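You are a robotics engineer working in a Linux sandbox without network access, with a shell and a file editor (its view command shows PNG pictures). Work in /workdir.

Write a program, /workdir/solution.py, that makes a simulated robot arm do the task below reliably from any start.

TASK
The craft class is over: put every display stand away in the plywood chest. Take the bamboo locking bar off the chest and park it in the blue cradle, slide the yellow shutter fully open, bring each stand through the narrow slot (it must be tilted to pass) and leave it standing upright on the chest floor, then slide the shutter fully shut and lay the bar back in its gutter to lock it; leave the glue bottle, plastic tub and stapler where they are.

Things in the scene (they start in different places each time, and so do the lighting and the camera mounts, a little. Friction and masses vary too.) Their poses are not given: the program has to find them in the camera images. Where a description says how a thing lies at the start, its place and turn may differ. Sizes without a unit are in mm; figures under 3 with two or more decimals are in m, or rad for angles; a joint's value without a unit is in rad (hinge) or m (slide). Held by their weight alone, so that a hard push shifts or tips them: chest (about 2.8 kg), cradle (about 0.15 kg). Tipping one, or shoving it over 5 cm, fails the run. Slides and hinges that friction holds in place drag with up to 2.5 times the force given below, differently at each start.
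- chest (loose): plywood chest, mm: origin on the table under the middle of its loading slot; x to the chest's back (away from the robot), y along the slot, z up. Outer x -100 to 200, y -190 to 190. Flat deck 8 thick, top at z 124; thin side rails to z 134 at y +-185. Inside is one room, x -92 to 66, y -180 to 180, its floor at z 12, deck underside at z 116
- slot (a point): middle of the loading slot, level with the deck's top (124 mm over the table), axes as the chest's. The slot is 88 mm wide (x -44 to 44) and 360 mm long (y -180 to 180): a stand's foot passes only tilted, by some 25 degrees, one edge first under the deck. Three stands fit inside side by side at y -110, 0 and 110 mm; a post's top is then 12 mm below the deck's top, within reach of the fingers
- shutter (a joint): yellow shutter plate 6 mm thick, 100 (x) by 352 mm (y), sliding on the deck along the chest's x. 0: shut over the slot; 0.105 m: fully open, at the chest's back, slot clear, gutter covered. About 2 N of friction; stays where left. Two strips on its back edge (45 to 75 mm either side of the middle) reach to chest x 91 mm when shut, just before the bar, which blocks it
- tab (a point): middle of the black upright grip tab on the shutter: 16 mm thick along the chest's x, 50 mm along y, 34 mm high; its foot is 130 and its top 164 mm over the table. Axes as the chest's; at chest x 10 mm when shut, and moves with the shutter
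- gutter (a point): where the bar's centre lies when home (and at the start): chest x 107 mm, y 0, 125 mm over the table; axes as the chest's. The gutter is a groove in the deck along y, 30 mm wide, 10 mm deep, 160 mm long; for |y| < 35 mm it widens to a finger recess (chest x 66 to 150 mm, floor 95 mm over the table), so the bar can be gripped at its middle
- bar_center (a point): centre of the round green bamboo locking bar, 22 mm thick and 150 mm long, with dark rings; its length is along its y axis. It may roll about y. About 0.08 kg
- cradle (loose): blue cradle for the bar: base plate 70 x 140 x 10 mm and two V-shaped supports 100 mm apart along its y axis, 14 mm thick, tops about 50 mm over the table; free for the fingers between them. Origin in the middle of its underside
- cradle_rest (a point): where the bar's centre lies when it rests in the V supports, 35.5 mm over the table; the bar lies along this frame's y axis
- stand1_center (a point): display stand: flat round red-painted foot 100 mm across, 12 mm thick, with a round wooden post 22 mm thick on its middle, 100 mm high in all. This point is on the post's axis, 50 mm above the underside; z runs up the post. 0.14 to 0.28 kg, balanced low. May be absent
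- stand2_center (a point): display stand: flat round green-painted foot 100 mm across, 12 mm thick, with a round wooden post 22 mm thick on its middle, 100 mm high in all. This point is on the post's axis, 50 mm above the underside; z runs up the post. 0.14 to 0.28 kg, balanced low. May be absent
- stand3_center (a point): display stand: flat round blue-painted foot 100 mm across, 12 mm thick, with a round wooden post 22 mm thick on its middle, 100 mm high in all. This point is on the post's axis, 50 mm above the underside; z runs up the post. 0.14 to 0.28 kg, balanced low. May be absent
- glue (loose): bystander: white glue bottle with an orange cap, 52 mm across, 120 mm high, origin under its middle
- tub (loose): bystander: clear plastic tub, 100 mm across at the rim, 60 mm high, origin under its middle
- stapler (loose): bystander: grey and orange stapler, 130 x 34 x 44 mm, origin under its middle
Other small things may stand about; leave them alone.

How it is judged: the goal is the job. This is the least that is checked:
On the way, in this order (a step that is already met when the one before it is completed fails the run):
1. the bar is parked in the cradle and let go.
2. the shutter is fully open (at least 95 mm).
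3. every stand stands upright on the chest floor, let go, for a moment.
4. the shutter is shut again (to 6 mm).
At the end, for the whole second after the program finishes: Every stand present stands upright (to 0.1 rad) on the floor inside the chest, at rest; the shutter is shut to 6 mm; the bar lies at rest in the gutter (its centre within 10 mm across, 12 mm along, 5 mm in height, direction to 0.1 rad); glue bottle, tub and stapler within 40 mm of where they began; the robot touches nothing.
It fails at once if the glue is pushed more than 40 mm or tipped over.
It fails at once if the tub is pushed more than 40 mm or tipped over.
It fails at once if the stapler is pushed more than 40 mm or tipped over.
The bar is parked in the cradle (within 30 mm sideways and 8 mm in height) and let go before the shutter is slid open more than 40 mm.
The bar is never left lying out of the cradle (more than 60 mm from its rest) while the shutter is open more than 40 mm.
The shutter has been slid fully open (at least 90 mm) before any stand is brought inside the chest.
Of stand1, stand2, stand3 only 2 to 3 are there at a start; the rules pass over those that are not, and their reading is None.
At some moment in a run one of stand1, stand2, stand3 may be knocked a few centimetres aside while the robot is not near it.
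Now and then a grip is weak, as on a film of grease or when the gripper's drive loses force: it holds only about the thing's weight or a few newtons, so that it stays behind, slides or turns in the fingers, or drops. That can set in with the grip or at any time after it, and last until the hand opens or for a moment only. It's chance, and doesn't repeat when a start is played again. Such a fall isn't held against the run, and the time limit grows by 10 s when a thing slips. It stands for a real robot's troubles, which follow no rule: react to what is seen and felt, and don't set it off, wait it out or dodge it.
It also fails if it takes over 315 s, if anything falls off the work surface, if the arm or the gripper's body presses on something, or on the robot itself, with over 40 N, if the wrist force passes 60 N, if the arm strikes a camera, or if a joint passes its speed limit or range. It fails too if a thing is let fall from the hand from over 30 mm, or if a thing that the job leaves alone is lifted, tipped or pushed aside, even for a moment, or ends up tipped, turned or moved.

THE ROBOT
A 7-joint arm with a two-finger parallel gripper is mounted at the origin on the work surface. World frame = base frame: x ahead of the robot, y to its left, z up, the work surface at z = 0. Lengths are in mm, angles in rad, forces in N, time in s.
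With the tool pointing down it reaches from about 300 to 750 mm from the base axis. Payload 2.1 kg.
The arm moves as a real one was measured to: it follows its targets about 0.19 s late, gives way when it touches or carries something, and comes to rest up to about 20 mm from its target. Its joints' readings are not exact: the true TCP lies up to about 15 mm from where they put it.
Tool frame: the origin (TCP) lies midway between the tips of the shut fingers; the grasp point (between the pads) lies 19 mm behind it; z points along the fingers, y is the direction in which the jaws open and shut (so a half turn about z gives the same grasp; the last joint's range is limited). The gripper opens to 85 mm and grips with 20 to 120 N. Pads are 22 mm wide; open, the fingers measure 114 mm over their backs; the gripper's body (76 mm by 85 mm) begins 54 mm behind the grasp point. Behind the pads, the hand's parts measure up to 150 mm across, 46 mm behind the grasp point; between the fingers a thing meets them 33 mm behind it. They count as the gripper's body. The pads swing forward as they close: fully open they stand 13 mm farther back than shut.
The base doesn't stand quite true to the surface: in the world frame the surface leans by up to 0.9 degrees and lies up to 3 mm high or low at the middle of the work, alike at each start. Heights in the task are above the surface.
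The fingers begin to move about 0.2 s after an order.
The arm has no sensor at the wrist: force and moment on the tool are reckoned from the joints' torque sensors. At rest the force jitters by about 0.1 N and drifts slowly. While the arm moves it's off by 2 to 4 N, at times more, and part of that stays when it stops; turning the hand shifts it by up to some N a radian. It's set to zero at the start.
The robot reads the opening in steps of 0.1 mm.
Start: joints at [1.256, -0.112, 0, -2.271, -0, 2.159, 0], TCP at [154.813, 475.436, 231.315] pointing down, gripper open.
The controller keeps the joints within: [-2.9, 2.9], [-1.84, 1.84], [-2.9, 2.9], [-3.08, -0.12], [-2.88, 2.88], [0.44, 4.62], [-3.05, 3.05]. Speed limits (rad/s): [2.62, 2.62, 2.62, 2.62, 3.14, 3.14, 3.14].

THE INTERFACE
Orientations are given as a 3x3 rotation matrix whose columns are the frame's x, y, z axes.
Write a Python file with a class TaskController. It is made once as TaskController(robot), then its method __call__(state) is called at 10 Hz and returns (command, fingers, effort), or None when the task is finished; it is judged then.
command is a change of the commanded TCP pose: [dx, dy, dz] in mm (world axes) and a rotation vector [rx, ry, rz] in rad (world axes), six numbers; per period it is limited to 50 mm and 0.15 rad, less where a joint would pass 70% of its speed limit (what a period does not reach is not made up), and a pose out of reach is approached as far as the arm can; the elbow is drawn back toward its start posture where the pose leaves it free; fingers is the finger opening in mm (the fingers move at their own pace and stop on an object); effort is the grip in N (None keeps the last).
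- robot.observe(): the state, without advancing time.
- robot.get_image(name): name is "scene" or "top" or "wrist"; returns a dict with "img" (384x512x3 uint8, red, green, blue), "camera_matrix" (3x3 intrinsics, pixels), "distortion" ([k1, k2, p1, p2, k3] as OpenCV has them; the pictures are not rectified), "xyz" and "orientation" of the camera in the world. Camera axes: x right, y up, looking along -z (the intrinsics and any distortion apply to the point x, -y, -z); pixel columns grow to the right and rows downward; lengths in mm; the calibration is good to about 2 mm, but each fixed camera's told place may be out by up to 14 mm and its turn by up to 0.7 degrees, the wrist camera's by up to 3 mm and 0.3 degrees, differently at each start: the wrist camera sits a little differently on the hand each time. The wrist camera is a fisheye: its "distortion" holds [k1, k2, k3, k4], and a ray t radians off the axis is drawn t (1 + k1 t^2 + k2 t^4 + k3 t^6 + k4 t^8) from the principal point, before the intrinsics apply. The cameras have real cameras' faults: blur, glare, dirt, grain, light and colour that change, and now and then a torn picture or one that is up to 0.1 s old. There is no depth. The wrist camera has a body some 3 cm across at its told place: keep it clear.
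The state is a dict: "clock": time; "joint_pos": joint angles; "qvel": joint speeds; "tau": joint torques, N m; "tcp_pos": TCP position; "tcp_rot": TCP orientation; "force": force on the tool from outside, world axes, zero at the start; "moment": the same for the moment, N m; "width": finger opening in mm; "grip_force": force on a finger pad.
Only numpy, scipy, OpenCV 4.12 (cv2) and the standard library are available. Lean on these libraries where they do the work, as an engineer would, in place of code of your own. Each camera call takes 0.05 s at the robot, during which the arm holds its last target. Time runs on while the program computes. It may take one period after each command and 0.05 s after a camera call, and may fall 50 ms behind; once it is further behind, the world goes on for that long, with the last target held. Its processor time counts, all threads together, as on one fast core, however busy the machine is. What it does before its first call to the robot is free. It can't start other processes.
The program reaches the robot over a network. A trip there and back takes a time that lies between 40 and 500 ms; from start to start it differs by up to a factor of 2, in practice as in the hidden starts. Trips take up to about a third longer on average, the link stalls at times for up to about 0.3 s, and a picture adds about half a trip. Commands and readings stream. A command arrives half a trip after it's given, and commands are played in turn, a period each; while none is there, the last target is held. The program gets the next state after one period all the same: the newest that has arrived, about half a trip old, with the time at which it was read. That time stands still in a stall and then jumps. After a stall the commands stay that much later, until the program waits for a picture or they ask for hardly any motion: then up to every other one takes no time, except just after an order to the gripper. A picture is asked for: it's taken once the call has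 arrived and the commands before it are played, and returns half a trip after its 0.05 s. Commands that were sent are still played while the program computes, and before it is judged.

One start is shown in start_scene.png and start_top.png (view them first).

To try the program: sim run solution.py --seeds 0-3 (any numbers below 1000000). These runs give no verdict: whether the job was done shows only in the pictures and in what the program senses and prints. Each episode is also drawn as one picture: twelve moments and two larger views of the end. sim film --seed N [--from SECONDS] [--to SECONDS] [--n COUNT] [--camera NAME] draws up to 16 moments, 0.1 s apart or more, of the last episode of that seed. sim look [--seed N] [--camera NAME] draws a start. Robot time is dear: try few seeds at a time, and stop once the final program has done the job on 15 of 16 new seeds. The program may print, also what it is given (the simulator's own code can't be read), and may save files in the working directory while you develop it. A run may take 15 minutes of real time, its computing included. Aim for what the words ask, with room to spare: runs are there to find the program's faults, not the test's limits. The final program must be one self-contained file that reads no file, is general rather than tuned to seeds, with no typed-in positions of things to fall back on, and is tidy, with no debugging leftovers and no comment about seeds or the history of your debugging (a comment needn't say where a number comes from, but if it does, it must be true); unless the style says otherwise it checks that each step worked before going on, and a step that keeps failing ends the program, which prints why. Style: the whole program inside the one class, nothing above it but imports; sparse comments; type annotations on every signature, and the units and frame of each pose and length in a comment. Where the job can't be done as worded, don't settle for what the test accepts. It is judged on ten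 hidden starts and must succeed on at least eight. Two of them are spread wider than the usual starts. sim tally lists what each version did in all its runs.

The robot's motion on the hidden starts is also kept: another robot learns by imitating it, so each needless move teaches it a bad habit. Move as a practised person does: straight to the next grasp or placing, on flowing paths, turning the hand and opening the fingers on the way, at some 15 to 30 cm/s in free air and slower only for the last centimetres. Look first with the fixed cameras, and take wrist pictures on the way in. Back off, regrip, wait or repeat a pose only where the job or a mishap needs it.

View /workdir/start_scene.png

View /workdir/start_top.png

```bash
cd /workdir; ls -la; sim --help; sim run --help; sim look --help; sim film --help; nproc; python3 -V; python3 -c "import matplotlib"
```

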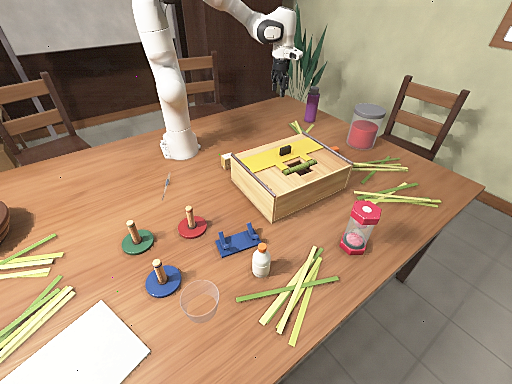

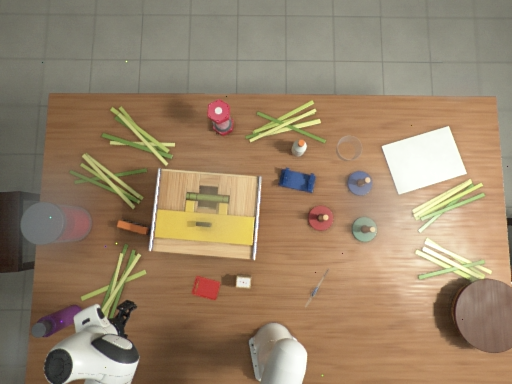

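```text
total 588
drwxr-xr-x  3 agent agent   4096 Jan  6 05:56 .
drwxr-xr-x 23 root  root    4096 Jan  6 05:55 ..
drwxr-xr-x  2 agent agent   4096 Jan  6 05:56 pics
-rw-r--r--  1 agent agent 333457 Jan  1  1970 start_scene.png
-rw-r--r--  1 agent agent 252583 Jan  1  1970 start_top.png
usage: sim [-h] {run,look,film,tally} ...

positional arguments:
  {run,look,film,tally}

options:
  -h, --help            show this help message and exit
usage: sim run [-h] [--seeds SEEDS] [--film] program

positional arguments:
  program

options:
  -h, --help     show this help message and exit
  --seeds SEEDS
  --film
usage: sim look [-h] [--seed SEED] [--camera CAMERA]

options:
  -h, --help       show this help message and exit
  --seed SEED
  --camera CAMERA
usage: sim film [-h] [--seed SEED] [--from START] [--to STOP] [--n N]
                [--camera CAMERA]

options:
  -h, --help       show this help message and exit
  --seed SEED
  --from START
  --to STOP
  --n N
  --camera CAMERA
4
Python 3.13.15
Traceback (most recent call last):
  File "<string>", line 1, in <module>
    import matplotlib
ModuleNotFoundError: No module named 'matplotlib'
```

```bash
cd /workdir; time sim look --seed 1; sim look --seed 1 --camera wrist; ls -la pics; sim tally; python3 -c "import cv2,scipy,numpy;print(cv2.__version__,scipy.__version__,numpy.__version__)"; pip list 2>/dev/null
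```

```text
picture: /workdir/pics/look_1.png
picture: /workdir/pics/look_2.png
total 584
drwxr-xr-x 2 agent agent   4096 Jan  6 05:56 .
drwxr-xr-x 3 agent agent   4096 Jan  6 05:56 ..
-rw-r--r-- 1 agent agent 324197 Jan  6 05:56 look_1.png
-rw-r--r-- 1 agent agent 260080 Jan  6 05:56 look_2.png
no runs yet
4.12.0 1.16.1 2.3.5

real	0m7.410s
user	0m0.030s
sys	0m0.013s
```

View /workdir/pics/look_1.png

View /workdir/pics/look_2.png

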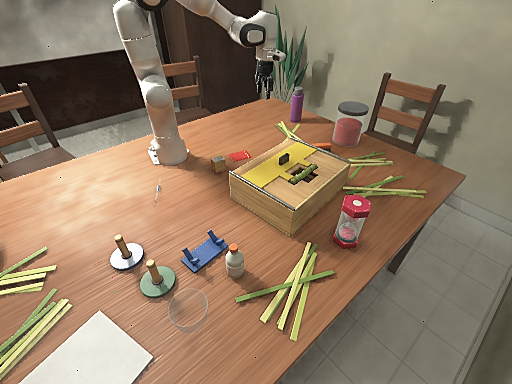

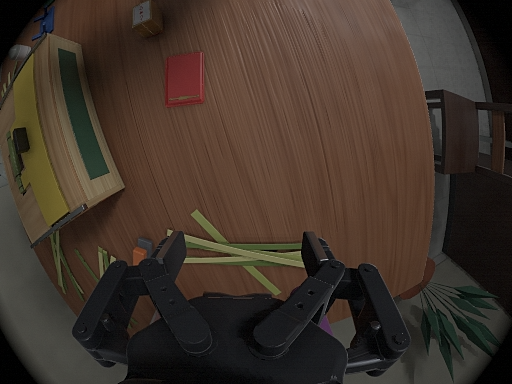

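```bash
cd /workdir; mkdir -p dev; for s in 2 3 4 5 6 7 8 9 10 11 12 13; do for c in top scene; do p=$(sim look --seed $s --camera $c | awk '{print $2}'); cp $p dev/look_${c}_$s.png; done; done
python3 -c "
import cv2,numpy as np
for c in ['top','scene']:
    im=[cv2.imread(f'dev/look_{c}_{s}.png') for s in range(2,14)]
    cv2.imwrite(f'dev/m_{c}.png',np.vstack([np.hstack(im[i*3:i*3+3]) for i in range(4)]))
"
```

View /workdir/dev/m_top.png

View /workdir/dev/m_scene.png

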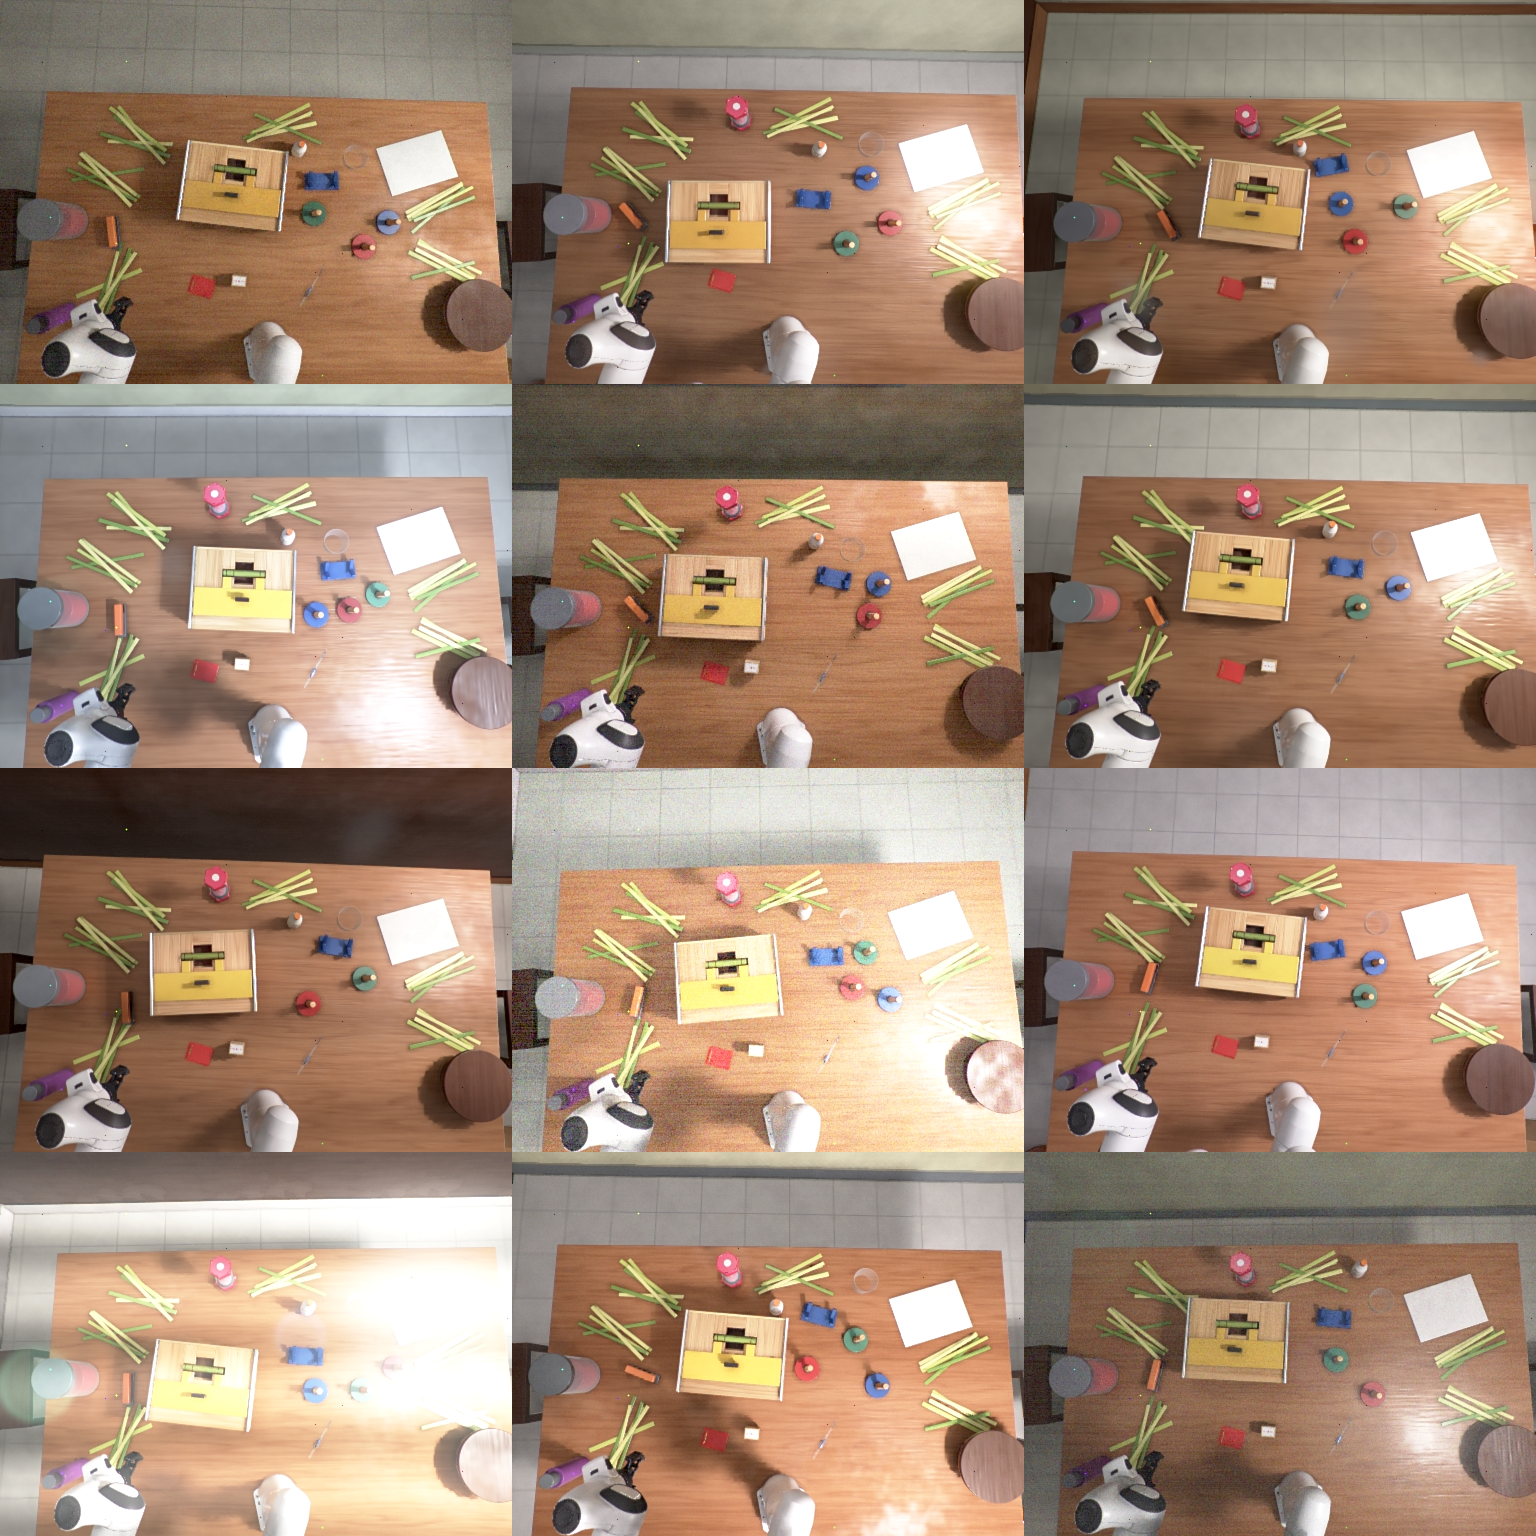

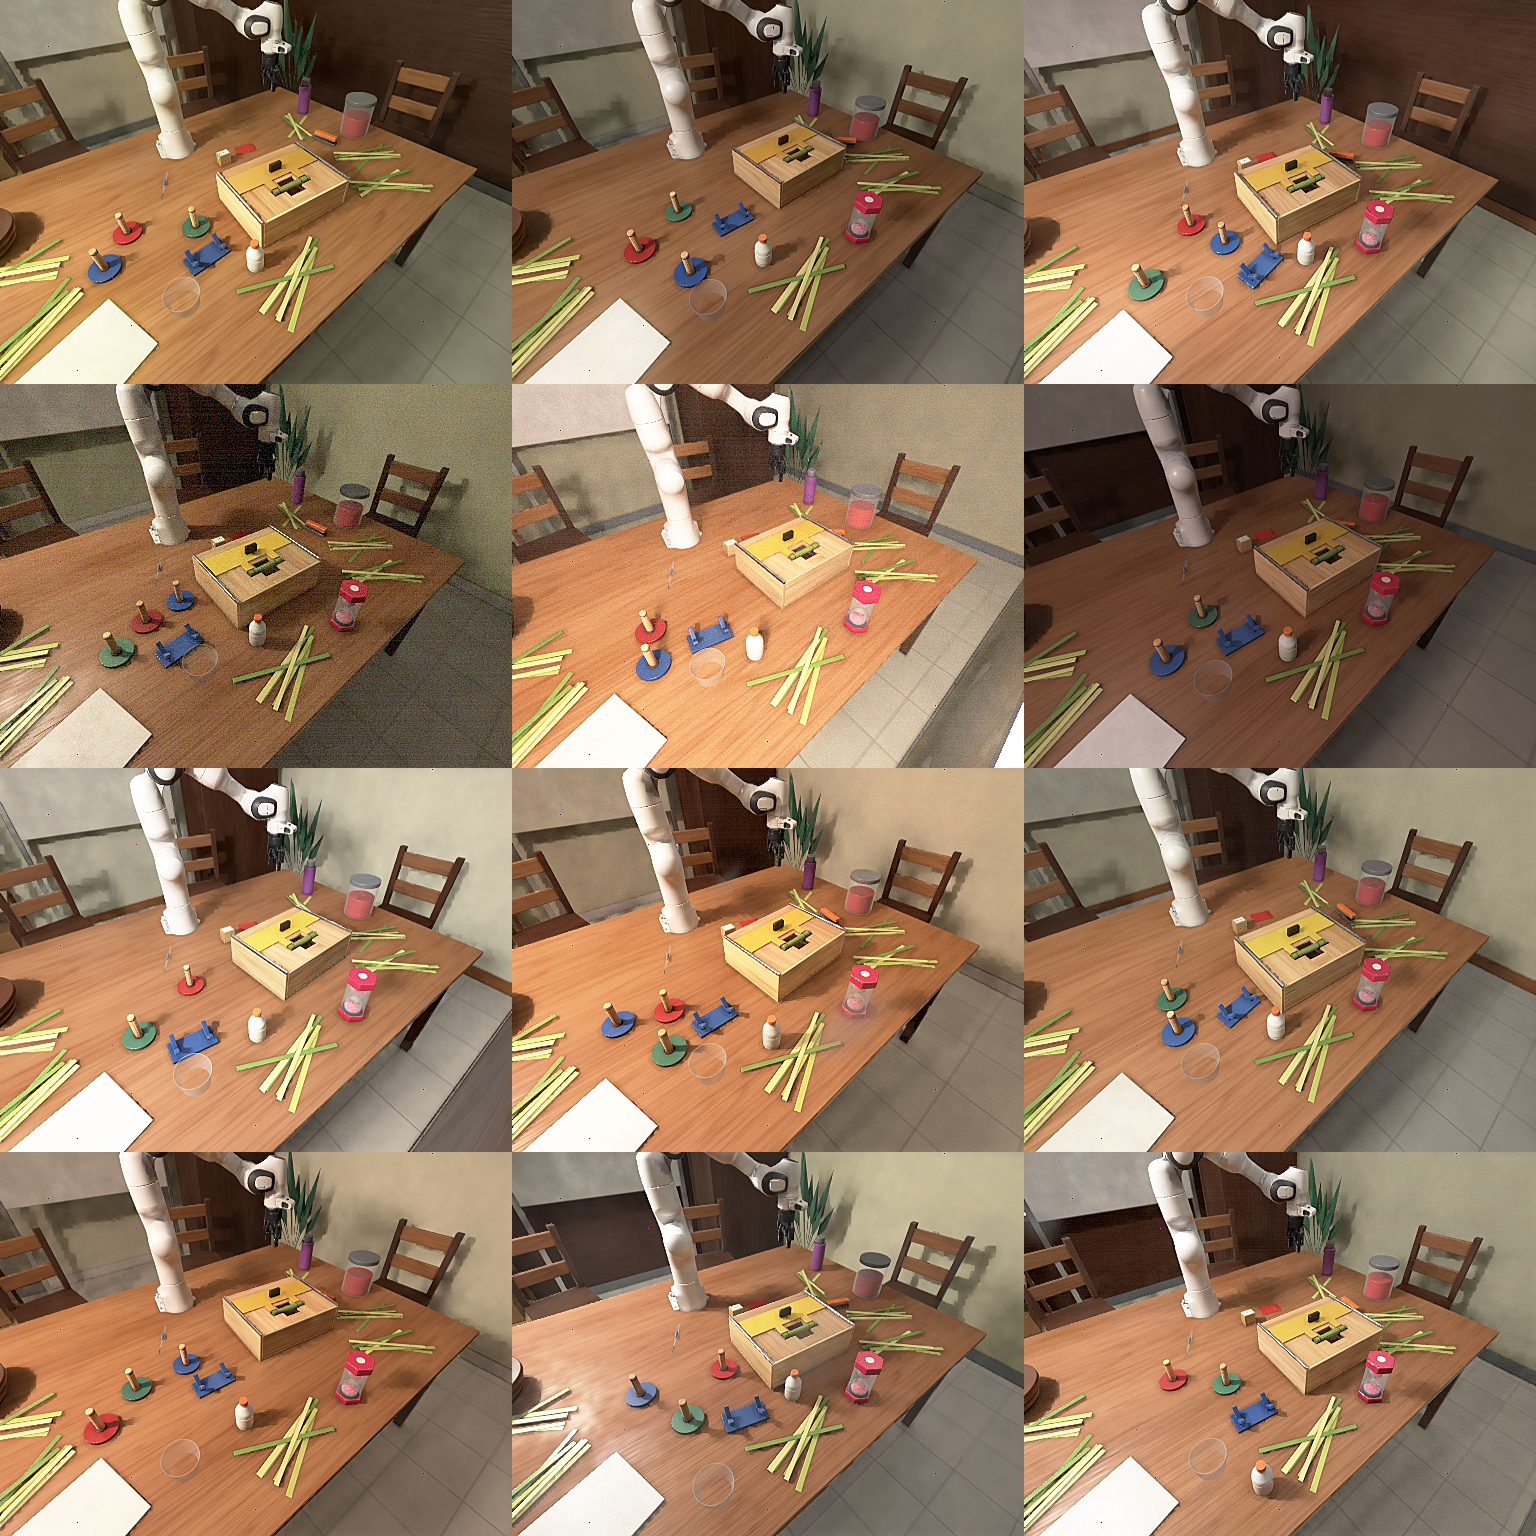

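```bash
cd /workdir; cat > dev/probe.py <<'E'
import numpy as np, pickle, time, os
from scipy.spatial.transform import Rotation as Ro
class TaskController:
    def __init__(s, robot):
        s.r=robot; s.log=[]; s.pics=[]; s.g=s.run()
    def __call__(s, st):
        s.st=st
        if not hasattr(s,'p'): s.p=np.array(st['tcp_pos'],float); s.R=np.array(st['tcp_rot'],float)
        try: c=next(s.g)
        except StopIteration:
            n=len([f for f in os.listdir('/workdir/dev') if f.startswith('probe_')])
            pickle.dump((s.log,s.pics),open(f'/workdir/dev/probe_{n}.pkl','wb')); print('saved',n); return None
        s.log.append((dict(st),s.p.copy(),s.R.copy()))
        return c
    def pic(s,n):
        d=s.r.get_image(n); o=s.r.observe(); s.pics.append((n,d,o,s.st)); print(n,s.st['clock'],o['clock'],d['xyz'],o['tcp_pos'])
    def move(s,p,R,T,w=85):
        p0=s.p.copy();R0=s.R.copy();rv=Ro.from_matrix(R@R0.T).as_rotvec();n=int(T*10)
        for i in range(1,n+1):
            t=i/n;u=t**3*(10-15*t+6*t*t)
            q=p0+(np.array(p)-p0)*u;Q=Ro.from_rotvec(rv*u).as_matrix()@R0
            c=np.r_[q-s.p,Ro.from_matrix(Q@s.R.T).as_rotvec()];s.p=q;s.R=Q
            yield c,w,None
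    def wait(s,T,w=85):
        for i in range(int(T*10)): yield np.zeros(6),w,None
    def run(s):
        print(s.st)
        for n in ['top','scene','wrist']: s.pic(n)
        for n,d,o,_ in s.pics: print({k:v for k,v in d.items() if k!='img'})
        D=lambda a,t=0: Ro.from_euler('z',a).as_matrix()@Ro.from_euler('y',t).as_matrix()@np.diag([1.,-1,-1])
        yield from s.move([520,200,300],D(0),3); yield from s.wait(1.5); s.pic('wrist')
        yield from s.move([560,200,230],D(0),1); yield from s.wait(1.5); s.pic('wrist')
        yield from s.move([560,200,230],D(np.pi/2),2.2); yield from s.wait(1.5); s.pic('wrist')
        yield from s.move([560,-100,220],D(np.pi/2),2); yield from s.wait(1.5); s.pic('wrist')
        yield from s.move([460,-250,200],D(0),2.2); yield from s.wait(1.5); s.pic('wrist')
        yield from s.move([460,200,270],D(0,-.45),3,22); yield from s.wait(1.5,22); s.pic('wrist'); s.pic('scene'); s.pic('top')
        for d in ([5,0,0],[5,0,0],[-5,0,0],[-5,0,0],[0,5,0],[0,5,0],[0,-10,0],[0,0,5],[0,0,-10]):
            yield from s.move(s.p+d,s.R,.2,22); yield from s.wait(1,22)
E
time sim run dev/probe.py --seeds 0
```

```text
seed 0: ran (36.27 s)
  peaks (forces smoothed over 0.04 s; joint_speed as a share of its limit): {'wrist_N': 0.79, 'joint_speed': 0.42}
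  printed:
    {'clock': 0.0, 'joint_pos': array([ 1.25599626e+00, -1.07615132e-01,  7.18113440e-06, -2.27527018e+00,
           -2.20747856e-07,  2.15878730e+00,  6.91274048e-06]), 'qvel': array([-0.00156043, -0.00103145, -0.00161892, -0.00039934,  0.00072235,
            0.00207287,  0.00060642]), 'tau': array([ -0.14213368, -27.60054168,  -0.20452089,  23.83704616,
             0.66100329,   2.67055995,   0.03112125]), 'tcp_pos': array([154.05731917, 473.11897831, 227.27386407]), 'tcp_rot': array([[ 3.09613869e-01,  9.50858411e-01, -2.74468213e-03],
           [ 9.50821023e-01, -3.09626035e-01, -8.43216961e-03],
           [-8.86762444e-03,  1.01518925e-06, -9.99960682e-01]]), 'force': array([0., 0., 0.]), 'moment': array([-0.00186936, -0.00120917, -0.00281181]), 'grip_force': 0.0, 'width': 85.43599999999999}
    top 0.0 0.1167 [ 449.34119148   51.4485248  1244.25184795] [154.06146191 473.12110435 227.27360537]
    scene 0.0 0.2583 [1107.05133696 -392.8927574   742.60323481] [154.05839969 473.12093869 227.27372513]
    wrist 0.0 0.4083 [124.40660792 400.40246573 369.99320393] [154.05971151 473.11921112 227.26963598]
    {'camera_matrix': array([[312.232,   0.   , 260.212],
           [  0.   , 311.792, 192.116],
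           [  0.   ,   0.   ,   1.   ]]), 'distortion': array([-0.05142,  0.05872, -0.00047,  0.00085, -0.01933]), 'xyz': array([ 449.34119148,   51.4485248 , 1244.25184795]), 'orientation': array([[-0.01298435,  0.99371923, -0.11114631],
           [-0.99986615, -0.01179668,  0.01133666],
           [ 0.0099543 ,  0.11127863,  0.99373939]])}
    {'camera_matrix': array([[264.21333333,   0.        , 255.5       ],
           [  0.        , 264.21333333, 191.5       ],
           [  0.        ,   0.        ,   1.        ]]), 'distortion': array([-0.0033,  0.0014,  0.    ,  0.    ,  0.    ]), 'xyz': array([1107.05133696, -392.8927574 ,  742.60323481]), 'orientation': array([[ 0.63504322, -0.51195853,  0.57846226],
           [ 0.77244902,  0.42718821, -0.46992844],
           [-0.00652838,  0.74525747,  0.66674484]])}
    {'camera_matrix': array([[212.116,   0.   , 252.668],
           [  0.   , 212.38 , 190.9  ],
           [  0.   ,   0.   ,   1.   ]]), 'distortion': array([-1.84e-02, -1.22e-03, -1.33e-03,  4.00e-05]), 'xyz': array([124.40660792, 400.40246573, 369.99320393]), 'orientation': array([[-0.95122562, -0.29447695, -0.09194097],
           [ 0.30849305, -0.90667565, -0.28770003],
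           [ 0.00136039, -0.3020308 ,  0.9532972 ]])}
    wrist 4.9083 5.0667 [436.2780721  203.29171057 436.7770295 ] [518.18780624 197.38841898 296.08716117]
    wrist 7.5667 7.7167 [474.76590426 206.54548342 369.10935515] [553.52844691 197.62918055 226.79603084]
    wrist 11.4167 11.5667 [548.58907235 119.60136195 369.61354476] [553.84435532 198.82295241 227.37281347]
    wrist 15.0667 15.2167 [ 551.94321864 -177.65443525  360.77094712] [554.80788188 -97.92817558 218.70530996]
    wrist 18.9167 19.1083 [ 383.45329356 -245.04805551  339.07026256] [ 460.86089944 -247.51143745  195.76060346]
    wrist 23.6083 23.7667 [320.93988228 202.74449527 360.55504087] [453.06611786 196.16889557 265.4831552 ]
    scene 23.6083 23.9083 [1107.05133696 -392.8927574   742.60323481] [453.0231399  196.2698149  265.36831407]
    top 23.6083 24.0583 [ 449.34119148   51.4485248  1244.25184795] [452.98056967 196.3287019  265.25073724]
    saved 0
seed 0 drawn, picture: /workdir/pics/film_1_0.png
1 run

real	0m56.608s
user	0m0.036s
sys	0m0.013s
```

```bash
cd /workdir; cat > dev/a1.py <<'E'
import pickle,numpy as np,cv2
from scipy.spatial.transform import Rotation as Ro
np.set_printoptions(precision=2,suppress=True,linewidth=200)
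log,pics=pickle.load(open('dev/probe_0.pkl','rb'))
W=[]
for n,d,o,st in pics:
    if n=='wrist':
        R=o['tcp_rot'];print(R.T@(d['xyz']-o['tcp_pos']),Ro.from_matrix(R.T@d['orientation']).as_rotvec(degrees=True))
        W.append(d['img'][...,::-1])
cv2.imwrite('dev/w.png',np.vstack([np.hstack(W[1:4]),np.hstack(W[4:7])]))
for st,p,R in log[::2]:
    print('%.2f'%st['clock'],p,st['tcp_pos']-p,Ro.from_matrix(st['tcp_rot']@R.T).as_rotvec(degrees=True),st['force'],'%.1f'%st['width'])
E
python3 dev/a1.py
```

View /workdir/dev/w.png

```text
[ -79.59   -5.68 -142.02] [ 117.49 -117.61  -18.8 ]
[ -79.59   -5.68 -142.02] [ 117.49 -117.61  -18.8 ]
[ -79.59   -5.68 -142.02] [ 117.48 -117.6   -18.79]
[ -79.59   -5.68 -142.02] [ 117.49 -117.6   -18.8 ]
[ -79.59   -5.69 -142.06] [ 117.5  -117.61  -18.79]
[ -79.59   -5.69 -142.02] [ 117.49 -117.61  -18.8 ]
[ -79.58   -5.67 -142.03] [ 117.49 -117.61  -18.78]
0.00 [154.19 473.02 227.3 ] [-0.13  0.1  -0.03] [-0.    0.    0.03] [0. 0. 0.] 85.4
0.61 [157.19 470.78 227.9 ] [-3.14  2.34 -0.62] [-0.    0.    0.62] [ 0.04 -0.08  0.1 ] 85.4
0.81 [167.05 463.42 229.86] [-12.9    9.67  -2.58] [-0.01  0.02  2.54] [-0.11 -0.15  0.05] 84.9
1.01 [185.79 449.43 233.58] [-27.63  22.23  -6.41] [-0.03  0.08  5.73] [-0.1   0.38 -0.21] 84.9
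1.21 [213.74 428.58 239.13] [-41.92  37.33 -12.52] [-0.08  0.22  9.09] [ 0.12  1.03 -0.59] 84.9
1.41 [249.79 401.67 246.3 ] [-55.17  51.31 -17.53] [ 0.05  0.38 12.05] [-0.64  2.3  -1.36] 84.9
1.61 [291.83 370.3  254.65] [-66.2   60.83 -19.49] [ 0.22  0.57 14.39] [-0.16  1.58 -1.52] 84.9
1.81 [337.03 336.56 263.64] [-72.45  65.41 -19.98] [ 0.31  0.49 15.93] [ 0.92  0.24 -1.48] 84.9
2.01 [382.23 302.82 272.62] [-75.2   64.36 -21.38] [ 0.47  0.35 16.44] [ 0.49  1.32 -1.83] 84.9
2.21 [424.27 271.45 280.97] [-74.75  58.51 -22.3 ] [ 0.68  0.21 15.88] [-0.44  1.2  -1.5 ] 84.9
2.41 [460.32 244.54 288.14] [-70.32  49.76 -17.19] [ 1.12 -0.15 14.28] [ 0.58 -0.91 -2.27] 84.9
2.61 [488.26 223.69 293.69] [-59.82  38.64 -12.47] [ 1.12 -0.55 11.89] [ 2.92 -1.75 -0.88] 84.9
2.81 [507.01 209.69 297.42] [-44.69  26.01 -10.04] [ 0.57 -0.85  9.  ] [ 1.6  -2.4  -1.45] 84.9
3.01 [516.87 202.34 299.38] [-28.16  13.37  -7.81] [-0.12 -1.04  6.  ] [ 2.29 -1.74 -1.21] 84.9
3.21 [519.87 200.1  299.97] [-13.9    3.67  -5.68] [-0.39 -1.03  3.3 ] [ 3.2  -3.06 -1.55] 84.9
3.41 [520. 200. 300.] [-4.76 -2.38 -4.51] [-0.49 -0.95  1.63] [ 1.59 -2.87 -0.56] 84.9
3.61 [520. 200. 300.] [-1.91 -3.31 -4.16] [-0.56 -0.9   1.1 ] [ 0.75 -2.22 -0.69] 84.9
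3.81 [520. 200. 300.] [-1.83 -2.47 -4.02] [-0.6  -0.89  1.03] [ 0.9  -2.55 -0.92] 84.9
4.01 [520. 200. 300.] [-1.87 -2.41 -3.92] [-0.62 -0.89  1.02] [ 0.97 -2.46 -0.78] 84.9
4.21 [520. 200. 300.] [-1.82 -2.57 -3.89] [-0.62 -0.89  0.99] [ 0.97 -2.38 -0.77] 84.9
4.41 [520. 200. 300.] [-1.82 -2.58 -3.88] [-0.63 -0.9   0.99] [ 1.11 -2.34 -0.73] 84.9
4.61 [520. 200. 300.] [-1.82 -2.58 -3.89] [-0.63 -0.9   0.99] [ 0.95 -2.37 -0.74] 84.9
4.81 [520. 200. 300.] [-1.82 -2.6  -3.9 ] [-0.64 -0.9   0.98] [ 0.91 -2.46 -0.76] 84.9
5.17 [522.32 200.   295.95] [-4.12 -2.64  0.14] [-0.65 -0.9   0.97] [ 0.84 -2.64 -0.74] 84.9
5.37 [532.7  200.   277.78] [-14.49  -2.72  17.99] [-0.66 -0.87  0.95] [ 0.98 -2.32 -0.3 ] 84.9
5.57 [547.3  200.   252.22] [-28.65  -3.88  38.1 ] [-0.86 -0.36  0.75] [ 1.17 -2.92  0.23] 84.9
5.77 [557.68 200.   234.05] [-30.91  -4.8   38.29] [-1.04 -0.04  0.19] [ 1.56 -2.7   0.3 ] 84.9
5.97 [560. 200. 230.] [-20.25  -5.    15.99] [-1.26  0.14 -0.38] [ 2.68 -3.71 -0.38] 84.9
6.17 [560. 200. 230.] [-10.92  -4.98  -2.16] [-1.47  0.39 -0.53] [ 2.71 -1.67 -1.77] 84.9
6.37 [560. 200. 230.] [-7.64 -4.24 -4.82] [-1.47  0.38 -0.54] [ 2.93 -2.24 -1.79] 84.9
6.57 [560. 200. 230.] [-6.29 -3.21 -3.08] [-1.33  0.2  -0.5 ] [ 2.55 -2.55 -1.66] 84.9
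6.77 [560. 200. 230.] [-6.22 -3.   -2.98] [-1.26  0.21 -0.49] [ 2.49 -2.36 -1.66] 84.9
6.97 [560. 200. 230.] [-6.28 -2.87 -3.05] [-1.21  0.23 -0.49] [ 2.25 -2.27 -1.61] 84.9
7.17 [560. 200. 230.] [-6.34 -2.72 -3.1 ] [-1.16  0.26 -0.49] [ 2.35 -2.13 -1.45] 84.9
7.37 [560. 200. 230.] [-6.4  -2.58 -3.15] [-1.12  0.28 -0.48] [ 2.43 -2.18 -1.72] 84.9
7.57 [560. 200. 230.] [-6.45 -2.46 -3.19] [-1.07  0.3  -0.55] [ 2.72 -2.26 -1.6 ] 84.9
7.92 [560. 200. 230.] [-6.47 -2.35 -3.2 ] [-1.03  0.3  -2.31] [ 2.98 -1.94 -1.8 ] 84.9
8.12 [560. 200. 230.] [-6.58 -2.02 -3.22] [-1.01  0.27 -7.41] [ 3.15 -1.95 -1.6 ] 84.9
8.32 [560. 200. 230.] [-6.69 -1.69 -3.25] [ -0.97   0.24 -14.39] [ 2.36 -2.29 -0.55] 84.9
8.52 [560. 200. 230.] [-6.73 -1.57 -3.3 ] [ -0.91   0.23 -21.14] [ 2.43 -2.53 -0.42] 84.9
8.72 [560. 200. 230.] [-6.74 -1.52 -3.33] [ -0.81   0.27 -25.92] [ 1.89 -2.08 -0.55] 84.9
8.92 [560. 200. 230.] [-6.68 -1.5  -3.31] [ -0.69   0.33 -27.65] [ 1.25 -1.05 -0.48] 84.9
9.12 [560. 200. 230.] [-6.57 -1.48 -3.21] [ -0.55   0.41 -25.95] [-0.72 -1.84 -0.81] 84.9
9.32 [560. 200. 230.] [-6.44 -1.41 -3.05] [ -0.41   0.48 -21.16] [-0.52  0.02  0.74] 84.9
9.45 [560. 200. 230.] [-6.36 -1.36 -2.93] [ -0.32   0.52 -18.13] [-1.36 -0.02 -0.81] 84.9
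9.72 [560. 200. 230.] [-6.23 -1.23 -2.74] [-0.18  0.56 -7.44] [-2.05 -1.68 -1.11] 84.9
9.92 [560. 200. 230.] [-6.18 -1.19 -2.66] [-0.13  0.56 -2.76] [-1.87 -1.72  0.73] 84.9
10.12 [560. 200. 230.] [-6.16 -1.18 -2.63] [-0.12  0.56 -1.14] [-2.24 -1.57  0.54] 84.9
10.32 [560. 200. 230.] [-6.16 -1.17 -2.63] [-0.12  0.56 -0.81] [-2.21 -1.82  0.49] 84.9
10.52 [560. 200. 230.] [-6.16 -1.17 -2.63] [-0.12  0.56 -0.74] [-2.2  -1.56  0.45] 84.9
10.72 [560. 200. 230.] [-6.16 -1.18 -2.64] [-0.12  0.56 -0.72] [-2.17 -1.62  0.59] 84.9
10.92 [560. 200. 230.] [-6.16 -1.17 -2.63] [-0.12  0.56 -0.71] [-2.17 -1.58  0.59] 84.9
11.12 [560. 200. 230.] [-6.16 -1.18 -2.63] [-0.12  0.56 -0.71] [-2.29 -1.65  0.56] 84.9
11.32 [560. 200. 230.] [-6.16 -1.18 -2.63] [-0.12  0.56 -0.7 ] [-2.32 -1.67  0.47] 84.9
11.67 [560.   197.43 229.91] [-6.15  1.39 -2.54] [-0.12  0.56 -0.69] [-2.34 -1.68  0.56] 84.9
11.87 [560.   182.62 229.42] [-6.16 16.2  -2.05] [-0.12  0.56 -0.67] [-2.31 -1.63  0.5 ] 84.9
12.07 [560.   151.08 228.37] [-5.11 44.8  -1.  ] [-0.16  0.55 -0.58] [-2.01 -0.6  -0.11] 84.9
12.27 [560.   104.77 226.83] [-0.01 74.36 -0.06] [-0.3   0.58 -0.53] [-3.57  2.19 -0.43] 84.9
12.47 [560.  50. 225.] [ 4.4  92.15 -2.17] [-0.65  1.11 -0.58] [-1.66  2.3  -0.68] 84.9
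12.67 [560.    -4.77 223.17] [ 5.68 94.9  -2.21] [-0.85  1.45 -0.66] [-1.37  1.61 -1.45] 84.9
12.87 [560.   -51.08 221.63] [ 4.59 83.44 -1.25] [-0.86  1.54 -0.74] [-1.37  0.52 -0.04] 84.9
13.07 [560.   -82.62 220.58] [ 2.19 61.11 -1.37] [-0.71  1.59 -0.79] [-0.37  0.91  0.52] 84.9
13.27 [560.   -97.43 220.09] [-0.86 34.74 -1.21] [-0.51  1.57 -0.78] [-2.55 -0.78 -1.36] 84.9
13.47 [ 560. -100.  220.] [-3.84 12.11 -0.94] [-0.35  1.49 -0.69] [-4.62  0.97 -0.43] 84.9
13.67 [ 560. -100.  220.] [-5.39  1.68 -0.88] [-0.28  1.45 -0.61] [-3.11  0.62 -0.57] 84.9
13.87 [ 560. -100.  220.] [-5.59  0.39 -0.89] [-0.27  1.44 -0.56] [-2.78  0.94 -0.47] 84.9
14.07 [ 560. -100.  220.] [-5.39  1.36 -0.96] [-0.22  1.43 -0.47] [-3.14  1.03 -0.47] 84.9
14.27 [ 560. -100.  220.] [-5.35  1.54 -1.04] [-0.16  1.43 -0.46] [-3.36  0.84 -0.32] 84.9
14.47 [ 560. -100.  220.] [-5.33  1.56 -1.11] [-0.11  1.42 -0.47] [-3.13  0.71 -0.32] 84.9
14.67 [ 560. -100.  220.] [-5.29  1.72 -1.17] [-0.06  1.41 -0.46] [-3.15  0.64 -0.42] 84.9
14.87 [ 560. -100.  220.] [-5.25  1.87 -1.22] [-0.01  1.4  -0.46] [-3.2   0.66 -0.51] 84.9
15.07 [ 559.91 -100.13  219.98] [-5.13  2.12 -1.25] [ 0.04  1.4  -0.37] [-3.2   0.57 -0.51] 84.9
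15.42 [ 557.95 -103.07  219.59] [-3.14  5.15 -0.91] [0.11 1.39 1.39] [-3.48  0.34 -0.39] 84.9
15.62 [ 551.9  -112.15  218.38] [ 2.78 13.48  0.28] [0.2  1.38 6.76] [-2.56  0.53 -0.2 ] 84.9
15.82 [ 541.2  -128.19  216.24] [12.33 23.94  2.25] [ 0.31  1.37 14.5 ] [-2.06  1.76 -0.92] 84.9
16.02 [ 526.67 -149.99  213.33] [22.94 34.75  1.93] [ 0.46  1.44 21.42] [-1.58  2.66 -0.2 ] 84.9
16.22 [ 510. -175.  210.] [30.55 42.27  0.36] [ 0.62  1.52 26.21] [-0.52  1.78  0.04] 84.9
16.40 [ 493.33 -200.01  206.67] [33.99 45.62  0.86] [ 0.73  1.43 29.04] [-0.88  0.42 -0.83] 84.9
16.62 [ 478.8  -221.81  203.76] [30.15 40.3   1.03] [ 0.81  1.26 26.74] [ 0.85  0.21 -1.01] 84.9
16.82 [ 468.1  -237.85  201.62] [26.58 36.93  0.77] [ 0.85  1.1  23.64] [ 2.13 -0.34 -2.08] 84.9
17.02 [ 462.05 -246.93  200.41] [18.4  25.99 -0.94] [ 0.87  1.01 16.58] [ 2.29 -2.33 -0.12] 84.9
17.22 [ 460.09 -249.87  200.02] [ 9.2  13.4  -2.69] [0.87 0.96 8.84] [ 2.06 -1.81 -0.59] 84.9
17.42 [ 460. -250.  200.] [ 3.15  5.35 -3.8 ] [0.85 0.94 3.38] [ 2.58 -3.83 -1.38] 84.9
17.62 [ 460. -250.  200.] [ 0.8   2.25 -4.19] [0.85 0.93 1.26] [ 1.54 -4.79 -2.85] 84.9
17.82 [ 460. -250.  200.] [ 0.62  2.11 -4.23] [0.85 0.92 0.82] [ 1.13 -4.26 -2.69] 84.9
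18.02 [ 460. -250.  200.] [ 0.86  2.51 -4.23] [0.85 0.92 0.76] [ 1.33 -4.31 -2.69] 84.9
18.22 [ 460. -250.  200.] [ 0.84  2.48 -4.25] [0.86 0.91 0.75] [ 1.47 -4.38 -2.64] 84.9
18.42 [ 460. -250.  200.] [ 0.83  2.44 -4.25] [0.87 0.91 0.74] [ 1.49 -4.48 -2.68] 84.9
18.62 [ 460. -250.  200.] [ 0.84  2.47 -4.25] [0.87 0.9  0.74] [ 1.41 -4.52 -2.51] 84.9
18.82 [ 460. -250.  200.] [ 0.85  2.48 -4.25] [0.88 0.9  0.74] [ 1.41 -4.39 -2.63] 84.9
19.21 [ 460.   -248.8   200.19] [ 0.86  1.27 -4.42] [0.89 0.96 0.74] [ 1.54 -4.5  -2.73] 84.9
19.41 [ 460.   -241.35  201.35] [ 0.9  -6.08 -5.55] [0.88 1.38 0.75] [ 1.52 -4.57 -2.76] 81.6
19.61 [ 460.   -223.94  204.05] [  1.24 -21.49  -8.14] [0.84 2.27 0.78] [ 2.3  -4.22 -2.21] 53.7
19.81 [ 460.   -195.16  208.53] [  2.18 -41.87 -11.75] [0.69 3.52 0.85] [ 2.07 -4.81 -1.4 ] 22.9
20.01 [ 460.   -155.56  214.69] [  2.98 -64.2  -15.21] [0.34 4.93 0.94] [ 2.16 -3.48 -0.62] 21.9
20.21 [ 460.   -107.15  222.22] [  4.61 -82.37 -17.8 ] [0.21 6.06 0.99] [ 2.03 -3.51 -0.66] 21.9
20.41 [460.   -53.04 230.64] [  6.79 -92.73 -19.32] [0.17 6.86 1.11] [ 2.66 -4.64 -0.79] 21.9
20.61 [460.     3.04 239.36] [  7.7  -96.33 -19.78] [0.07 7.29 1.23] [ 3.53 -2.96 -0.7 ] 21.9
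20.81 [460.    57.15 247.78] [  6.98 -93.57 -19.25] [-0.13  7.28  1.3 ] [ 0.97 -3.35  0.97] 21.9
21.01 [460.   105.56 255.31] [  5.   -85.13 -17.84] [-0.41  6.81  1.3 ] [ 2.1  -2.2   0.34] 21.9
21.21 [460.   145.16 261.47] [  2.53 -71.9  -15.69] [-0.62  5.94  1.2 ] [ 1.95 -2.29  2.34] 21.9
21.41 [460.   173.94 265.95] [  0.05 -53.77 -13.13] [-0.23  4.9   0.98] [ 3.04 -1.93  1.7 ] 21.9
21.61 [460.   191.35 268.65] [ -3.05 -35.79 -12.1 ] [-0.02  3.78  0.77] [ 2.6  -2.67 -0.84] 21.9
21.81 [460.   198.8  269.81] [ -5.69 -20.78 -10.95] [-0.25  2.65  0.56] [ 3.41 -1.47  0.02] 21.9
22.01 [460. 200. 270.] [-6.44 -9.95 -7.46] [-0.43  1.67  0.36] [ 1.93 -2.02  1.  ] 21.9
22.21 [460. 200. 270.] [-6.85 -5.09 -5.31] [-0.63  1.13  0.22] [ 2.19 -2.5   0.52] 21.9
22.41 [460. 200. 270.] [-7.34 -3.55 -4.69] [-0.82  0.91  0.16] [ 2.33 -2.12  0.68] 21.9
22.61 [460. 200. 270.] [-7.12 -3.92 -4.31] [-0.84  0.85  0.12] [ 2.09 -2.16  0.67] 21.9
22.81 [460. 200. 270.] [-7.01 -4.15 -4.42] [-0.83  0.86  0.11] [ 2.24 -2.05  0.51] 21.9
23.01 [460. 200. 270.] [-7.02 -4.06 -4.5 ] [-0.81  0.86  0.12] [ 2.28 -1.99  0.7 ] 21.9
23.21 [460. 200. 270.] [-7.01 -3.98 -4.5 ] [-0.8   0.85  0.13] [ 2.29 -2.07  0.63] 21.9
23.41 [460. 200. 270.] [-6.98 -3.94 -4.5 ] [-0.78  0.84  0.13] [ 2.17 -2.05  0.64] 21.9
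23.61 [462.5 200.  270. ] [-9.46 -3.88 -4.51] [-0.77  0.82  0.14] [ 2.25 -2.13  0.54] 21.9
24.26 [465. 200. 270.] [-11.96  -3.72  -4.74] [-0.72  0.84  0.14] [ 2.34 -2.19  0.27] 21.9
24.46 [465. 200. 270.] [-9.65 -4.38 -4.23] [-0.81  0.77  0.12] [ 1.58 -2.79  0.74] 21.9
24.66 [465. 200. 270.] [-7.65 -4.5  -4.59] [-0.78  0.86  0.11] [ 1.27 -1.69  1.25] 21.9
24.86 [465. 200. 270.] [-7.36 -4.08 -4.9 ] [-0.76  0.88  0.13] [ 0.96 -1.72  1.25] 21.9
25.06 [465. 200. 270.] [-7.36 -3.85 -4.77] [-0.73  0.85  0.15] [ 0.87 -1.97  1.22] 21.9
25.26 [467.5 200.  270. ] [-9.81 -3.79 -4.68] [-0.71  0.82  0.16] [ 0.8  -1.85  0.95] 21.9
25.46 [470. 200. 270.] [-12.18  -3.78  -4.66] [-0.7   0.8   0.16] [ 0.58 -1.84  0.9 ] 21.9
25.66 [470. 200. 270.] [-9.73 -4.18 -4.2 ] [-0.74  0.76  0.15] [ 0.93 -1.9   1.4 ] 21.9
25.86 [470. 200. 270.] [-7.67 -4.24 -4.61] [-0.72  0.85  0.13] [ 0.53 -1.92  2.16] 21.9
26.06 [470. 200. 270.] [-7.38 -3.81 -4.9 ] [-0.69  0.87  0.16] [ 0.77 -2.25  2.73] 21.9
26.26 [470. 200. 270.] [-7.39 -3.6  -4.76] [-0.67  0.84  0.17] [ 0.82 -2.44  2.43] 21.9
26.46 [467.5 200.  270. ] [-4.84 -3.57 -4.66] [-0.66  0.82  0.18] [ 0.64 -2.54  2.37] 21.9
26.66 [465. 200. 270.] [-2.33 -3.47 -4.65] [-0.63  0.8   0.18] [ 0.68 -2.59  2.31] 21.9
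26.86 [465. 200. 270.] [-3.   -1.77 -4.42] [-0.51  0.79  0.24] [ 0.96 -3.58  1.99] 21.9
26.92 [465. 200. 270.] [-3.21 -1.24 -4.35] [-0.48  0.78  0.27] [ 1.07 -3.59  1.94] 21.9
27.26 [465. 200. 270.] [-3.27 -0.87 -4.  ] [-0.43  0.73  0.28] [ 1.51 -3.18  1.66] 21.9
27.46 [465. 200. 270.] [-3.19 -0.94 -3.85] [-0.43  0.7   0.28] [ 1.51 -3.25  1.69] 21.9
27.66 [462.5 200.  270. ] [-0.65 -0.88 -3.64] [-0.41  0.67  0.28] [ 1.48 -3.02  1.66] 21.9
27.86 [460. 200. 270.] [ 1.89 -0.84 -3.44] [-0.4   0.63  0.29] [ 1.31 -3.14  1.58] 21.9
28.06 [460. 200. 270.] [ 1.79 -0.48 -3.27] [-0.36  0.61  0.3 ] [ 1.48 -3.23  1.65] 21.9
28.26 [460. 200. 270.] [ 0.81  1.38 -3.42] [-0.26  0.63  0.37] [ 1.26 -2.97  1.38] 21.9
28.46 [460. 200. 270.] [ 0.45  1.77 -3.57] [-0.24  0.63  0.39] [ 1.69 -2.99  1.51] 21.9
28.66 [460. 200. 270.] [ 0.55  1.54 -3.49] [-0.23  0.62  0.37] [ 2.01 -3.11  1.59] 21.9
28.86 [460.  202.5 270. ] [ 0.56 -0.98 -3.42] [-0.23  0.6   0.38] [ 1.95 -2.75  1.58] 21.9
29.06 [460. 205. 270.] [ 0.53 -3.46 -3.37] [-0.22  0.58  0.38] [ 1.84 -2.83  1.62] 21.9
29.26 [460. 205. 270.] [ 0.35 -3.   -3.31] [-0.21  0.55  0.37] [ 2.02 -3.07  1.44] 21.9
29.46 [460. 205. 270.] [-0.79 -0.3  -3.23] [-0.16  0.48  0.4 ] [ 2.11 -3.12  1.  ] 21.9
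29.66 [460. 205. 270.] [-1.17  0.62 -3.2 ] [-0.16  0.44  0.41] [ 2.03 -3.33  0.86] 21.9
29.86 [460. 205. 270.] [-1.15  0.64 -3.14] [-0.18  0.41  0.4 ] [ 2.11 -3.07  0.96] 21.9
30.06 [460.  207.5 270. ] [-1.11 -1.88 -3.05] [-0.17  0.39  0.4 ] [ 2.05 -3.1   1.01] 21.9
30.15 [460. 210. 270.] [-1.09 -4.37 -3.  ] [-0.17  0.38  0.4 ] [ 1.99 -3.18  1.  ] 21.9
30.46 [460. 210. 270.] [-1.25 -3.91 -2.88] [-0.16  0.34  0.39] [ 2.4  -3.35  1.08] 21.9
30.66 [460. 210. 270.] [-2.38 -1.3  -2.84] [-0.09  0.28  0.42] [ 2.39 -3.29  1.4 ] 21.9
30.86 [460. 210. 270.] [-2.75 -0.44 -2.85] [-0.09  0.25  0.43] [ 2.47 -3.11  1.8 ] 21.9
31.06 [460. 210. 270.] [-2.75 -0.42 -2.9 ] [-0.11  0.23  0.42] [ 2.41 -3.26  1.9 ] 21.9
31.26 [460. 205. 270.] [-2.79  4.71 -2.91] [-0.12  0.22  0.42] [ 2.52 -3.21  1.85] 21.9
31.46 [460. 200. 270.] [-2.77  9.7  -2.9 ] [-0.12  0.22  0.42] [ 2.52 -3.2   1.86] 21.9
31.66 [460. 200. 270.] [-2.33  8.81 -2.81] [-0.06  0.23  0.33] [ 2.23 -2.68  2.01] 21.9
31.86 [460. 200. 270.] [ 0.13  2.93 -2.78] [ 0.12  0.31 -0.33] [ 2.85 -2.6   2.12] 21.9
32.06 [460. 200. 270.] [ 0.53  1.57 -2.97] [ 0.15  0.34 -0.47] [ 2.85 -2.25  2.07] 21.9
32.26 [460. 200. 270.] [ 0.22  2.22 -3.  ] [ 0.15  0.35 -0.39] [ 2.87 -2.59  2.02] 21.9
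32.46 [460.  200.  272.5] [ 0.2   2.26 -5.49] [ 0.15  0.34 -0.37] [ 2.85 -2.52  2.  ] 21.9
32.66 [460. 200. 275.] [ 0.23  2.21 -7.97] [ 0.14  0.34 -0.37] [ 2.91 -2.75  1.97] 21.9
32.86 [460. 200. 275.] [ 0.16  2.38 -7.93] [ 0.19  0.36 -0.35] [ 2.45 -2.65  2.18] 21.9
33.06 [460. 200. 275.] [ 0.1   2.54 -7.9 ] [ 0.23  0.37 -0.34] [ 2.27 -2.8   2.37] 21.9
33.26 [460. 200. 275.] [ 0.09  2.57 -7.88] [ 0.24  0.38 -0.33] [ 2.46 -2.79  2.37] 21.9
33.46 [460. 200. 275.] [ 0.08  2.6  -7.88] [ 0.25  0.38 -0.33] [ 2.52 -2.66  2.37] 21.9
33.66 [460. 200. 270.] [ 0.07  2.62 -2.87] [ 0.26  0.38 -0.33] [ 2.4  -2.77  2.23] 21.9
33.86 [460. 200. 265.] [0.06 2.64 2.13] [ 0.27  0.38 -0.33] [ 2.41 -2.78  2.34] 21.9
34.06 [460. 200. 265.] [-0.45  2.08  1.17] [ 0.08  0.42 -0.22] [ 2.83 -2.64  2.53] 21.9
34.26 [460. 200. 265.] [-2.21  0.82 -1.76] [-0.18  0.65 -0.14] [ 2.67 -2.64  2.64] 21.9
34.46 [460. 200. 265.] [-2.35  0.7  -2.  ] [-0.21  0.67 -0.13] [ 2.92 -2.63  2.61] 21.9
34.66 [460. 200. 265.] [-2.34  0.69 -2.  ] [-0.21  0.66 -0.12] [ 2.86 -2.56  2.7 ] 21.9
```

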